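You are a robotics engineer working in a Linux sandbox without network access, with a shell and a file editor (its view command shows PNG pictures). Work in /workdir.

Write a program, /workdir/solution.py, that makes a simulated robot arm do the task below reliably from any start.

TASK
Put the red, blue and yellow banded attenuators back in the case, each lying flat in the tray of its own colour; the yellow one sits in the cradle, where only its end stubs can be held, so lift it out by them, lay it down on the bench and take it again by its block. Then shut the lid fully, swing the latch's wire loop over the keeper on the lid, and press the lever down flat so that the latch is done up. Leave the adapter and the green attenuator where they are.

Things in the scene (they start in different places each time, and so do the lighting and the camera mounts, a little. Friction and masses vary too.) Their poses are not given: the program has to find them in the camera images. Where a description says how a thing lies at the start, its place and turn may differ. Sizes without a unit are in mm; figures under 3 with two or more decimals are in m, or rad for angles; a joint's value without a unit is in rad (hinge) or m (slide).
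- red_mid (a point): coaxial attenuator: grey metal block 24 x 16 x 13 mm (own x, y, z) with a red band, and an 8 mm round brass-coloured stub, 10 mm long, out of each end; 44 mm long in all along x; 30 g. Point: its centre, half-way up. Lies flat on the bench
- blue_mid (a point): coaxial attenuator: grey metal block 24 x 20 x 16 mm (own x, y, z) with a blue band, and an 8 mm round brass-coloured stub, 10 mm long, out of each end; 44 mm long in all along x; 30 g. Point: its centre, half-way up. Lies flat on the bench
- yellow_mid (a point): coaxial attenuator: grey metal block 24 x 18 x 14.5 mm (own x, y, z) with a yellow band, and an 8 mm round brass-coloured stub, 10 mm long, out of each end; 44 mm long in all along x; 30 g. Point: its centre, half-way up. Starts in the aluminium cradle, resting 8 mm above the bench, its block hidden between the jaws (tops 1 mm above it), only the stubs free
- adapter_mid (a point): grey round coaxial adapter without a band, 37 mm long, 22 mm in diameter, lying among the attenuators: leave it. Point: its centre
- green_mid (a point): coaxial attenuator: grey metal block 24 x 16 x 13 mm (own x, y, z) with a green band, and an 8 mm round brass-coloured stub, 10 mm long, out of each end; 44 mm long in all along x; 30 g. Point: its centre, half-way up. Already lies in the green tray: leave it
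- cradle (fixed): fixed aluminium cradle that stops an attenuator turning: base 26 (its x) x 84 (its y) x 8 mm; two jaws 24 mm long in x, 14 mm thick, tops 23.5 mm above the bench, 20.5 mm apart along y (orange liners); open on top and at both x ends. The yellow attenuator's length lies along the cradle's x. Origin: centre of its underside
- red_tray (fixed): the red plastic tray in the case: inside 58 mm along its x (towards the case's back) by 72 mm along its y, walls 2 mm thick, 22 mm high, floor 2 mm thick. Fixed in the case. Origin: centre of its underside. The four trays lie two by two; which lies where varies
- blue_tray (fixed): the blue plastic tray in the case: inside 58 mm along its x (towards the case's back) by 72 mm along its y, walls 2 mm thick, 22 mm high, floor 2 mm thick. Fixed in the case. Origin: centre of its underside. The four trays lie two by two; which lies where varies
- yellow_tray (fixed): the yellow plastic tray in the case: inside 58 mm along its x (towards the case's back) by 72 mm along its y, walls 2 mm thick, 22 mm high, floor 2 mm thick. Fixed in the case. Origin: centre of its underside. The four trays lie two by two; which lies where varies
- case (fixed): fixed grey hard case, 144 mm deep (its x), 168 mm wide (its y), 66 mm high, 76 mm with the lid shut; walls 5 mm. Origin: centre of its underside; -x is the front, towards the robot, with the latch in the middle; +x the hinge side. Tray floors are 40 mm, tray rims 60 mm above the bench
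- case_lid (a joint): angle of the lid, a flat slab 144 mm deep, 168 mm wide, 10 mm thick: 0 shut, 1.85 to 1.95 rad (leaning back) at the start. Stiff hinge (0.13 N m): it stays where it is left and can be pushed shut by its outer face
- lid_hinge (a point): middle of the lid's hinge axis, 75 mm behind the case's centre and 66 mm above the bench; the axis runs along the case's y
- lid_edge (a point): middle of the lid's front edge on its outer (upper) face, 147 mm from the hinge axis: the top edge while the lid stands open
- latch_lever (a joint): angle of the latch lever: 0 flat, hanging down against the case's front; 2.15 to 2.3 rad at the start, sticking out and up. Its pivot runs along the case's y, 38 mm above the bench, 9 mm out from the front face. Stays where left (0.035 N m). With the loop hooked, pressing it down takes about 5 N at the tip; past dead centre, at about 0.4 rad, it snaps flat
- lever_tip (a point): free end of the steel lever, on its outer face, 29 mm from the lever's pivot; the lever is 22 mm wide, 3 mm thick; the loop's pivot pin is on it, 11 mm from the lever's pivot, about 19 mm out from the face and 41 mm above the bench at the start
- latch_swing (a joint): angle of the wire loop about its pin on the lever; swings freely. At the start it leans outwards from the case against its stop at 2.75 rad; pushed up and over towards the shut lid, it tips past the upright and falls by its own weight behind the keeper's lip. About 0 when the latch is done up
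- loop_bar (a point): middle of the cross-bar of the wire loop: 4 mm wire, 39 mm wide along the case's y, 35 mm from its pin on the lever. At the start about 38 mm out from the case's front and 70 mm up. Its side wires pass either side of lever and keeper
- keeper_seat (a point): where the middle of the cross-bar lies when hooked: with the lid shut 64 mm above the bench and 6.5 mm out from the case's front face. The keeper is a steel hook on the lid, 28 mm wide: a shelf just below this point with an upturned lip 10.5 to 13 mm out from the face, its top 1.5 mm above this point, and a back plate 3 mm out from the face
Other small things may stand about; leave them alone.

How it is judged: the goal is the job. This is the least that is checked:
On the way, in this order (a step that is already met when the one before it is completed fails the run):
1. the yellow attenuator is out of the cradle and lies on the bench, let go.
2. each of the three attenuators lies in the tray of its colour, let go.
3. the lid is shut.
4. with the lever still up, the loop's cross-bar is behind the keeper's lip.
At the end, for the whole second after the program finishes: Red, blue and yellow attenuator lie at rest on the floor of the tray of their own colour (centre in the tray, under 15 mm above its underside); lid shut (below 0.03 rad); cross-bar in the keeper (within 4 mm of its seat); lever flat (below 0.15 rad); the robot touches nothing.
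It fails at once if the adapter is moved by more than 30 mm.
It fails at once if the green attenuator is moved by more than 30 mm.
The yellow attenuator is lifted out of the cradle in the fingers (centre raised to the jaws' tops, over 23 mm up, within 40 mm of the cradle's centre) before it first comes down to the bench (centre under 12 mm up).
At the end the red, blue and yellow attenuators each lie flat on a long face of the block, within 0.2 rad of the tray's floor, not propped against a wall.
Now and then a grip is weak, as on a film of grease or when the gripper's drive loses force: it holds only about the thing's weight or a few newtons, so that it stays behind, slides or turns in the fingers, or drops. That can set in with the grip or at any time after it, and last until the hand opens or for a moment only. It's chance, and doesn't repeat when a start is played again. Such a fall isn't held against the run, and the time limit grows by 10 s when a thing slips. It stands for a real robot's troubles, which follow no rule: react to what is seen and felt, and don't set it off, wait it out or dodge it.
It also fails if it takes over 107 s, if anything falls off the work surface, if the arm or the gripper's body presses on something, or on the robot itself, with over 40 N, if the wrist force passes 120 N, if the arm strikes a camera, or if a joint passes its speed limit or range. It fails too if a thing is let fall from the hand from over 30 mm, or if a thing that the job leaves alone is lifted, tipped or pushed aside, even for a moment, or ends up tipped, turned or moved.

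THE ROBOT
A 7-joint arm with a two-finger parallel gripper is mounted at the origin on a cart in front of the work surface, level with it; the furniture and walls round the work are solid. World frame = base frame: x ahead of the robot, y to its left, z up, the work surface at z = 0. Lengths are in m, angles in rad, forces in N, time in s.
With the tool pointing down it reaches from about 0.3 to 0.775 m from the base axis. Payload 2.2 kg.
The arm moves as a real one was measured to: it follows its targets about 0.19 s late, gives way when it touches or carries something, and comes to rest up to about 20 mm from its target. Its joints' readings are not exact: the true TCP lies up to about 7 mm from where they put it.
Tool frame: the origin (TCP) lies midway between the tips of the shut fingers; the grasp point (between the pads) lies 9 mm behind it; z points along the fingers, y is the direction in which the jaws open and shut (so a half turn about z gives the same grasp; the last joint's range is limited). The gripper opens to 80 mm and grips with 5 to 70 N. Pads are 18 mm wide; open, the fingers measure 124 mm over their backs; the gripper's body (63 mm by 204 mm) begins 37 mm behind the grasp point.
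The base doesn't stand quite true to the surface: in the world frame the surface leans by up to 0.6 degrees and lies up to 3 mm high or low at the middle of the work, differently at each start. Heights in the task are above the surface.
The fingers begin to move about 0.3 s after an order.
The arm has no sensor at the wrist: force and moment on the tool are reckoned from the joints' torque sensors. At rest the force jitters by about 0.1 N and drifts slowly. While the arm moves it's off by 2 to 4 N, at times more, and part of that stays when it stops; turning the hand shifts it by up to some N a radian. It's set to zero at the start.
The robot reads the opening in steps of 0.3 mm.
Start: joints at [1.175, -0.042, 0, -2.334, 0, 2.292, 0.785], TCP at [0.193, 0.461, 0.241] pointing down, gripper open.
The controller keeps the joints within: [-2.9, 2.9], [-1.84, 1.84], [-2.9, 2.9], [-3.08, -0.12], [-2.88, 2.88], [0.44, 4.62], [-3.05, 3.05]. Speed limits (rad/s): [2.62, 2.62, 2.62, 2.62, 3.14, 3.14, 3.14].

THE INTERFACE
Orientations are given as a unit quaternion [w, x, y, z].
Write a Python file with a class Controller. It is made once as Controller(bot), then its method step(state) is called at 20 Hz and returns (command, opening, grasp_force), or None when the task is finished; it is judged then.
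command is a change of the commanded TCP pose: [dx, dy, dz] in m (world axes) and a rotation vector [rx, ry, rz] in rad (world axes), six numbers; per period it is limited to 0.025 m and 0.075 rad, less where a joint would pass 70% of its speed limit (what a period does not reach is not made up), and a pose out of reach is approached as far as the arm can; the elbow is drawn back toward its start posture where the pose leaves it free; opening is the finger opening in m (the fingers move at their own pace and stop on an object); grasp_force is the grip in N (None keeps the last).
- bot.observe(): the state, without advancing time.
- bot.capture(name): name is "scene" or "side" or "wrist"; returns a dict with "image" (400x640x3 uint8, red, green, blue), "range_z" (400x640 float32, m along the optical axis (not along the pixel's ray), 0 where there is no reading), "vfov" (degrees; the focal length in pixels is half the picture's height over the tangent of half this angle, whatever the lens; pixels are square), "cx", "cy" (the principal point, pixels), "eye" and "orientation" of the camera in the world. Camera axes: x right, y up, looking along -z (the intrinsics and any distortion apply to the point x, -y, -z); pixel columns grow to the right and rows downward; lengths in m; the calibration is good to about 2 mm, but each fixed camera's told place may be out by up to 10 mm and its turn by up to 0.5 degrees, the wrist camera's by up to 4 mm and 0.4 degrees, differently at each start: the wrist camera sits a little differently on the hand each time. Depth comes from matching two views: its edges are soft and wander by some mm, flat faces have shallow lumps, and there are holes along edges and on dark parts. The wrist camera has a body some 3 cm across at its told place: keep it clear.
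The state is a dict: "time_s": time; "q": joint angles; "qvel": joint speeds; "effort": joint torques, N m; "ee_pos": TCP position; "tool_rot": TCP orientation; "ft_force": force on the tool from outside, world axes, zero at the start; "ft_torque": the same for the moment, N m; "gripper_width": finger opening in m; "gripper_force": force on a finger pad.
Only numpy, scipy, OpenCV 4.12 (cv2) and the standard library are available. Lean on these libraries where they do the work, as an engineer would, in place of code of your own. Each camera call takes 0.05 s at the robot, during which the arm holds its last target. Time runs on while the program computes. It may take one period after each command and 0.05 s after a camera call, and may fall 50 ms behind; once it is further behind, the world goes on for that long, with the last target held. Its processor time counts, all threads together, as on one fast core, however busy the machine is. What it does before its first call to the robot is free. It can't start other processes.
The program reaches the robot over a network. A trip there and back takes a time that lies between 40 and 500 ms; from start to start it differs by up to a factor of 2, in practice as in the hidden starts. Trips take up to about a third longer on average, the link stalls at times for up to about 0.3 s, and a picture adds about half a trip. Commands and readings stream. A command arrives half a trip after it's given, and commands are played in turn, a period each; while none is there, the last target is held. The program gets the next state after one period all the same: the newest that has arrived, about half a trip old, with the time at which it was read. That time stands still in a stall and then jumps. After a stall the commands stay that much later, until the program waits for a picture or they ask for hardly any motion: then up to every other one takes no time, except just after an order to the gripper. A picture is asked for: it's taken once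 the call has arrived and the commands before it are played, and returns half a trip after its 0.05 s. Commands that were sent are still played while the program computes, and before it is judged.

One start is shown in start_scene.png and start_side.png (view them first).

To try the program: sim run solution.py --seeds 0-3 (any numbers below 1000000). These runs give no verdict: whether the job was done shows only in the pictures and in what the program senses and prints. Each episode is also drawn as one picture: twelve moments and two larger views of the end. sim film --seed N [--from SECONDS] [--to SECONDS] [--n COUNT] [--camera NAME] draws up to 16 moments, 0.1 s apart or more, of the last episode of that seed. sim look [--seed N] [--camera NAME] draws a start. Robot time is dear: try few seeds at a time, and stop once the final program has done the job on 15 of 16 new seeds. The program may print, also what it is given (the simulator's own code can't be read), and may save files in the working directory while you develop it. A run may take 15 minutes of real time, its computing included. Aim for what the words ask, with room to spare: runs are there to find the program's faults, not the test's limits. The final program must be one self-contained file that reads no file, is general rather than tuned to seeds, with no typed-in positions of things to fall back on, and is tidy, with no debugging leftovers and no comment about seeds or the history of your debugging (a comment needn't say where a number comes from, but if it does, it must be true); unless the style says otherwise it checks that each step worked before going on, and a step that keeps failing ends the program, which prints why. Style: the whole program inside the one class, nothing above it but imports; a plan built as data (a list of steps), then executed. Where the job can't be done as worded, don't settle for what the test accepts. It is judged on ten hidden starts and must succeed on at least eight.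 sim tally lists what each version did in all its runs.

View /workdir/start_scene.png

View /workdir/start_side.png

```bash
cd /workdir; ls -la; sim --help; sim run --help; sim film --help; sim look --help; nproc; python3 -c "import matplotlib; print('mpl')"
```

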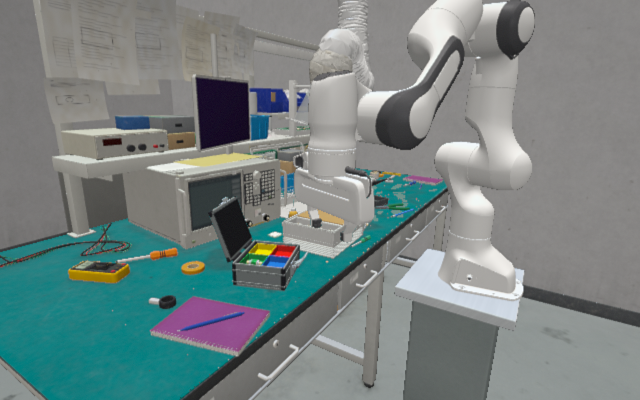

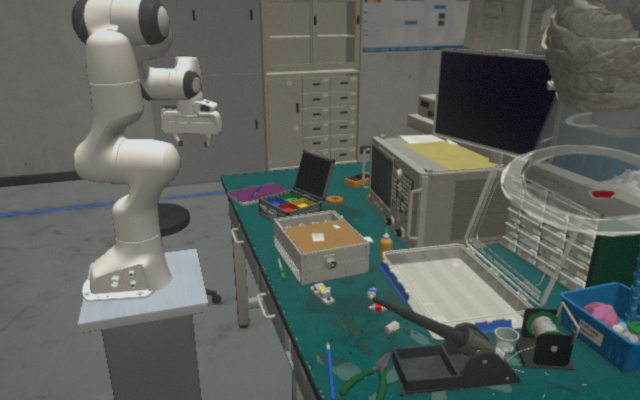

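```text
total 712
drwxr-xr-x  3 agent agent   4096 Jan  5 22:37 .
drwxr-xr-x 23 root  root    4096 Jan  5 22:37 ..
drwxr-xr-x  2 agent agent   4096 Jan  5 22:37 pics
-rw-r--r--  1 agent agent 328186 Jan  1  1970 start_scene.png
-rw-r--r--  1 agent agent 381094 Jan  1  1970 start_side.png
usage: sim [-h] {run,look,film,tally} ...

positional arguments:
  {run,look,film,tally}

options:
  -h, --help            show this help message and exit
usage: sim run [-h] [--seeds SEEDS] [--film] program

positional arguments:
  program

options:
  -h, --help     show this help message and exit
  --seeds SEEDS
  --film
usage: sim film [-h] [--seed SEED] [--from START] [--to STOP] [--n N]
                [--camera CAMERA]

options:
  -h, --help       show this help message and exit
  --seed SEED
  --from START
  --to STOP
  --n N
  --camera CAMERA
usage: sim look [-h] [--seed SEED] [--camera CAMERA]

options:
  -h, --help       show this help message and exit
  --seed SEED
  --camera CAMERA
4
Traceback (most recent call last):
  File "<string>", line 1, in <module>
    import matplotlib; print('mpl')
    ^^^^^^^^^^^^^^^^^
ModuleNotFoundError: No module named 'matplotlib'
```

```bash
cd /workdir; for s in 1 2 3; do sim look --seed $s; done; sim look --seed 1 --camera wrist; sim look --seed 1 --camera foo; ls pics; sim tally
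```

```text
picture: /workdir/pics/look_1.png
picture: /workdir/pics/look_2.png
picture: /workdir/pics/look_3.png
picture: /workdir/pics/look_4.png
look_1.png
look_2.png
look_3.png
look_4.png
no runs yet
refused: cameras: scene, side, wrist
```

View /workdir/pics/look_1.png

View /workdir/pics/look_2.png

View /workdir/pics/look_4.png

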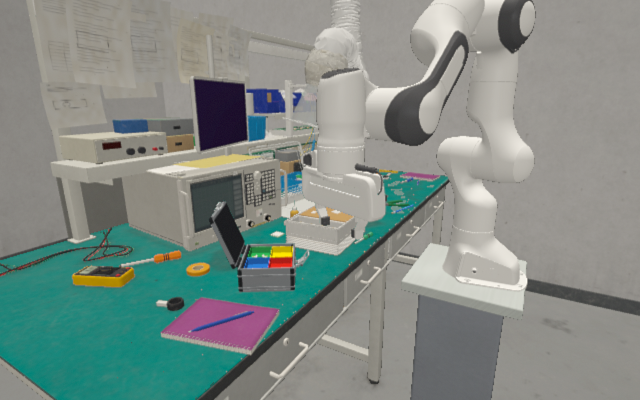

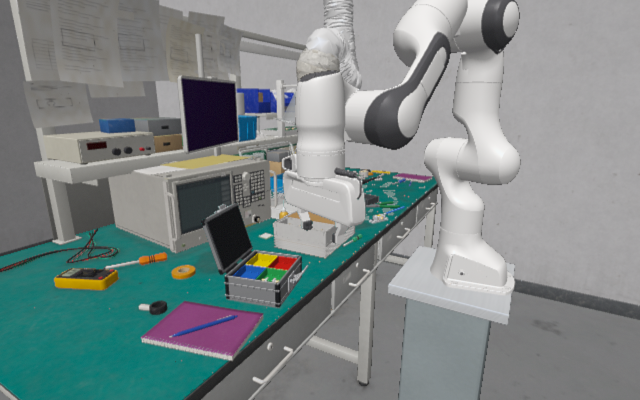

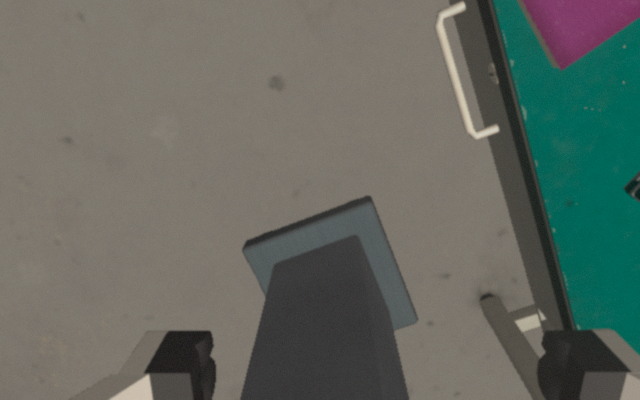

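```bash
cd /workdir; mkdir -p d; cat > p0.py <<'E'
import numpy as np, pickle, os, time
class Controller:
    def __init__(s,bot): s.bot=bot
    def step(s,st):
        out={'st':st}
        for n in ('scene','side','wrist'):
            c=s.bot.capture(n); out[n]=c
            print(n,{k:v for k,v in c.items() if k not in('image','range_z')}, s.bot.observe()['time_s'])
        print(st, os.getcwd())
        fn='d/p0_%d.pkl'%(time.time()*1000%1e8); print(fn)
        pickle.dump(out,open(fn,'wb'))
        return None
E
time sim run p0.py --seeds 0-5; ls d pics
```

```text
seed 0: ran (2.33 s)
  peaks (forces smoothed over 0.04 s; joint_speed as a share of its limit): {'wrist_N': 0.03, 'joint_speed': 0.0}
  printed:
    scene {'vfov': 57.717414398208604, 'cx': 320.5705819884312, 'cy': 200.6928822810531, 'eye': array([-0.12938758,  1.03160228,  0.48632496]), 'orientation': array([-0.18662119, -0.15727521,  0.58225147,  0.7755129 ])} 0.2417
    side {'vfov': 43.17405788383682, 'cx': 314.28469882540554, 'cy': 203.79515145356805, 'eye': array([ 0.06644178, -1.28518651,  0.67439204]), 'orientation': array([ 0.81611805,  0.55396025, -0.08078378, -0.1433644 ])} 0.5833
    wrist {'vfov': 48.44602088597874, 'cx': 328.77825509021534, 'cy': 200.01730457120973, 'eye': array([0.20506872, 0.53115866, 0.33056279]), 'orientation': array([ 0.9667201 , -0.16293366,  0.03273464, -0.19450787])} 0.9417
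    {'time_s': 0.0, 'q': array([ 1.17493444e+00, -3.54704720e-02,  1.19791938e-04, -2.33357796e+00,
           -3.09564121e-06,  2.29246569e+00,  7.85419487e-01]), 'qvel': array([-1.08255147e-03, -2.61753725e-04, -1.30007748e-03, -5.08070662e-04,
            2.84638205e-05,  1.98000859e-03,  8.48612029e-05]), 'effort': array([-1.06191567e-01, -2.79274528e+01, -8.43763509e-02,  2.11820335e+01,
            4.65025949e-01,  2.43635130e+00, -7.87867923e-03]), 'ee_pos': array([0.19262751, 0.46106852, 0.23835093]), 'tool_rot': array([ 0.00156639,  0.83231633,  0.55429376, -0.00234603]), 'ft_force': array([0., 0., 0.]), 'ft_torque': array([-0.00135708, -0.00087781, -0.00204127]), 'gripper_force': 0.0, 'gripper_width': 0.080388} /workdir
    d/p0_88720201.pkl
seed 1: ran (2.09 s)
  peaks (forces smoothed over 0.04 s; joint_speed as a share of its limit): {'wrist_N': 0.02, 'joint_speed': 0.0}
  printed:
    scene {'vfov': 57.717414398208604, 'cx': 320.5705819884312, 'cy': 200.6928822810531, 'eye': array([-0.10760827,  1.05410737,  0.48067952]), 'orientation': array([-0.20812729, -0.15596068,  0.58158035,  0.77079413])} 0.1833
    side {'vfov': 43.17405788383682, 'cx': 314.28469882540554, 'cy': 203.79515145356805, 'eye': array([ 0.0898549 , -1.27645159,  0.70616756]), 'orientation': array([ 0.82863699,  0.53679442, -0.07808108, -0.13826003])} 0.475
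    wrist {'vfov': 48.44602088597874, 'cx': 328.77825509021534, 'cy': 200.01730457120973, 'eye': array([0.20505614, 0.53116485, 0.33055985]), 'orientation': array([ 0.96672159, -0.16294101,  0.0327338 , -0.19449444])} 0.7083
    {'time_s': 0.0, 'q': array([ 1.17497394e+00, -3.54422157e-02,  1.02686006e-04, -2.33358649e+00,
            9.57784565e-08,  2.29249745e+00,  7.85395006e-01]), 'qvel': array([-0.00090427,  0.00010396,  0.00109657,  0.00122051,  0.00074156,
            0.0009416 ,  0.00043951]), 'effort': array([-2.54573822e-01, -2.76917172e+01, -2.18808208e-01,  2.13264760e+01,
            5.08000605e-01,  2.46841322e+00, -8.33074466e-03]), 'ee_pos': array([0.19261711, 0.46107371, 0.23833591]), 'tool_rot': array([ 0.00156654,  0.83230391,  0.55431239, -0.00234896]), 'ft_force': array([0., 0., 0.]), 'ft_torque': array([ 0.00201434, -0.00460872,  0.00136354]), 'gripper_force': 0.0, 'gripper_width': 0.080388} /workdir
    d/p0_88719134.pkl
seed 2: ran (2.38 s)
  peaks (forces smoothed over 0.04 s; joint_speed as a share of its limit): {'wrist_N': 0.03, 'joint_speed': 0.0}
  printed:
    scene {'vfov': 57.717414398208604, 'cx': 320.5705819884312, 'cy': 200.6928822810531, 'eye': array([-0.13627232,  1.03385082,  0.4879525 ]), 'orientation': array([-0.20342299, -0.15441252,  0.57911344,  0.77421153])} 0.2667
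    side {'vfov': 43.17405788383682, 'cx': 314.28469882540554, 'cy': 203.79515145356805, 'eye': array([ 0.08898579, -1.28423394,  0.68810557]), 'orientation': array([ 0.81550835,  0.55672051, -0.08246948, -0.13493404])} 0.6083
    wrist {'vfov': 48.44602088597874, 'cx': 328.77825509021534, 'cy': 200.01730457120973, 'eye': array([0.20507524, 0.53115077, 0.33057615]), 'orientation': array([ 0.96671967, -0.16293216,  0.03273486, -0.19451122])} 0.9833
    {'time_s': 0.0, 'q': array([ 1.17495686e+00, -3.54623210e-02,  1.10245710e-04, -2.33358019e+00,
           -1.34844845e-05,  2.29250885e+00,  7.85403297e-01]), 'qvel': array([ 0.00069106,  0.00019155,  0.00066379, -0.00112815,  0.00060726,
            0.00052195,  0.00029813]), 'effort': array([ -0.069311  , -27.96807557,  -0.08913628,  21.1595352 ,
             0.47520008,   2.43548503,  -0.0533349 ]), 'ee_pos': array([0.19262557, 0.46107778, 0.23834965]), 'tool_rot': array([ 0.0015604 ,  0.8323064 ,  0.55430875, -0.00233033]), 'ft_force': array([0., 0., 0.]), 'ft_torque': array([ 0.00050731,  0.00264664, -0.00144146]), 'gripper_force': 0.0, 'gripper_width': 0.080388} /workdir
    d/p0_88719657.pkl
seed 3: ran (2.18 s)
  peaks (forces smoothed over 0.04 s; joint_speed as a share of its limit): {'wrist_N': 0.04, 'joint_speed': 0.0}
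  printed:
    scene {'vfov': 57.717414398208604, 'cx': 320.5705819884312, 'cy': 200.6928822810531, 'eye': array([-0.12936259,  1.04840296,  0.4814677 ]), 'orientation': array([-0.20960922, -0.1534409 ,  0.58878655,  0.76540856])} 0.2083
    side {'vfov': 43.17405788383682, 'cx': 314.28469882540554, 'cy': 203.79515145356805, 'eye': array([ 0.05900274, -1.28208293,  0.6853226 ]), 'orientation': array([ 0.82450227,  0.54324437, -0.10255777, -0.12067913])} 0.525
    wrist {'vfov': 48.44602088597874, 'cx': 328.77825509021534, 'cy': 200.01730457120973, 'eye': array([0.20509299, 0.53114647, 0.33056676]), 'orientation': array([ 0.96671592, -0.1629322 ,  0.03273782, -0.19452932])} 0.8083
    {'time_s': 0.0, 'q': array([ 1.17490702e+00, -3.54636133e-02,  9.79180246e-05, -2.33358218e+00,
            1.64024571e-05,  2.29249255e+00,  7.85407053e-01]), 'qvel': array([ 9.13722993e-05,  5.14714027e-05, -3.97993632e-04, -7.83873170e-04,
           -9.56144179e-05, -3.40641961e-04,  1.68651451e-04]), 'effort': array([ 2.25743916e-01, -2.79364076e+01,  1.88672169e-01,  2.11278350e+01,
            4.71058181e-01,  2.46065052e+00, -5.43079336e-04]), 'ee_pos': array([0.1926496 , 0.4610631 , 0.23834803]), 'tool_rot': array([ 0.00155555,  0.83233014,  0.55427306, -0.00234377]), 'ft_force': array([0., 0., 0.]), 'ft_torque': array([-0.00134063, -0.00186372, -0.00284995]), 'gripper_force': 0.0, 'gripper_width': 0.080388} /workdir
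    d/p0_88719146.pkl
seed 4: ran (2.23 s)
  peaks (forces smoothed over 0.04 s; joint_speed as a share of its limit): {'wrist_N': 0.03, 'joint_speed': 0.0}
  printed:
    scene {'vfov': 57.717414398208604, 'cx': 320.5705819884312, 'cy': 200.6928822810531, 'eye': array([-0.11605834,  1.06093539,  0.50606248]), 'orientation': array([-0.20899756, -0.14643278,  0.5808062 ,  0.77300816])} 0.2417
    side {'vfov': 43.17405788383682, 'cx': 314.28469882540554, 'cy': 203.79515145356805, 'eye': array([ 0.07796385, -1.2756841 ,  0.71113653]), 'orientation': array([ 0.82417532,  0.54338058, -0.0932642 , -0.12951592])} 0.55
    wrist {'vfov': 48.44602088597874, 'cx': 328.77825509021534, 'cy': 200.01730457120973, 'eye': array([0.20506345, 0.53116425, 0.33055964]), 'orientation': array([ 0.9667203 , -0.16294096,  0.03273481, -0.19450074])} 0.85
    {'time_s': 0.0, 'q': array([ 1.17496352e+00, -3.54413906e-02,  1.06738270e-04, -2.33356702e+00,
            2.40090555e-06,  2.29249011e+00,  7.85380128e-01]), 'qvel': array([-2.96311175e-04, -7.06448474e-04, -4.65057709e-04,  4.22518539e-04,
            4.42271758e-04, -8.99587236e-05,  8.72964898e-05]), 'effort': array([ -0.17083152, -27.76043234,  -0.19892799,  21.28634632,
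             0.46103681,   2.51069788,  -0.06347742]), 'ee_pos': array([0.19262229, 0.46107844, 0.23834321]), 'tool_rot': array([ 0.00156272,  0.83230199,  0.5543153 , -0.00234471]), 'ft_force': array([0., 0., 0.]), 'ft_torque': array([ 0.00529355, -0.00380205,  0.00568467]), 'gripper_force': 0.0, 'gripper_width': 0.080388} /workdir
    d/p0_88722688.pkl
seed 5: ran (2.07 s)
  peaks (forces smoothed over 0.04 s; joint_speed as a share of its limit): {'wrist_N': 0.02, 'joint_speed': 0.0}
  printed:
    scene {'vfov': 57.717414398208604, 'cx': 320.5705819884312, 'cy': 200.6928822810531, 'eye': array([-0.12246303,  1.06070696,  0.48707656]), 'orientation': array([-0.20309726, -0.1654493 ,  0.58974432,  0.76392386])} 0.1167
    side {'vfov': 43.17405788383682, 'cx': 314.28469882540554, 'cy': 203.79515145356805, 'eye': array([ 0.09390516, -1.29246829,  0.67776184]), 'orientation': array([ 0.81775079,  0.55598537, -0.07398919, -0.12918792])} 0.5083
    wrist {'vfov': 48.44602088597874, 'cx': 328.77825509021534, 'cy': 200.01730457120973, 'eye': array([0.20506803, 0.53115302, 0.33057374]), 'orientation': array([ 0.9667209 , -0.1629317 ,  0.0327339 , -0.19450567])} 0.7167
    {'time_s': 0.0, 'q': array([ 1.17495760e+00, -3.54770434e-02,  1.03405996e-04, -2.33360088e+00,
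            5.27510239e-06,  2.29247574e+00,  7.85376399e-01]), 'qvel': array([-5.57682092e-04, -1.75646371e-03,  5.54183720e-04,  2.96665912e-05,
            9.08390029e-04, -1.17717625e-03, -1.02064493e-03]), 'effort': array([-1.03790399e-01, -2.80289951e+01, -1.12068536e-01,  2.10929938e+01,
            4.48004767e-01,  2.42367489e+00,  9.42288011e-03]), 'ee_pos': array([0.19262095, 0.46106406, 0.23834527]), 'tool_rot': array([ 0.00156525,  0.83230403,  0.5543122 , -0.00235058]), 'ft_force': array([0., 0., 0.]), 'ft_torque': array([-0.00044737,  0.00119746,  0.00191954]), 'gripper_force': 0.0, 'gripper_width': 0.080388} /workdir
    d/p0_88722544.pkl
6 run
d:
p0_88719134.pkl
p0_88719146.pkl
p0_88719657.pkl
p0_88720201.pkl
p0_88722544.pkl
p0_88722688.pkl

pics:
look_1.png
look_2.png
look_3.png
look_4.png

real	0m7.018s
user	0m0.021s
sys	0m0.007s
```

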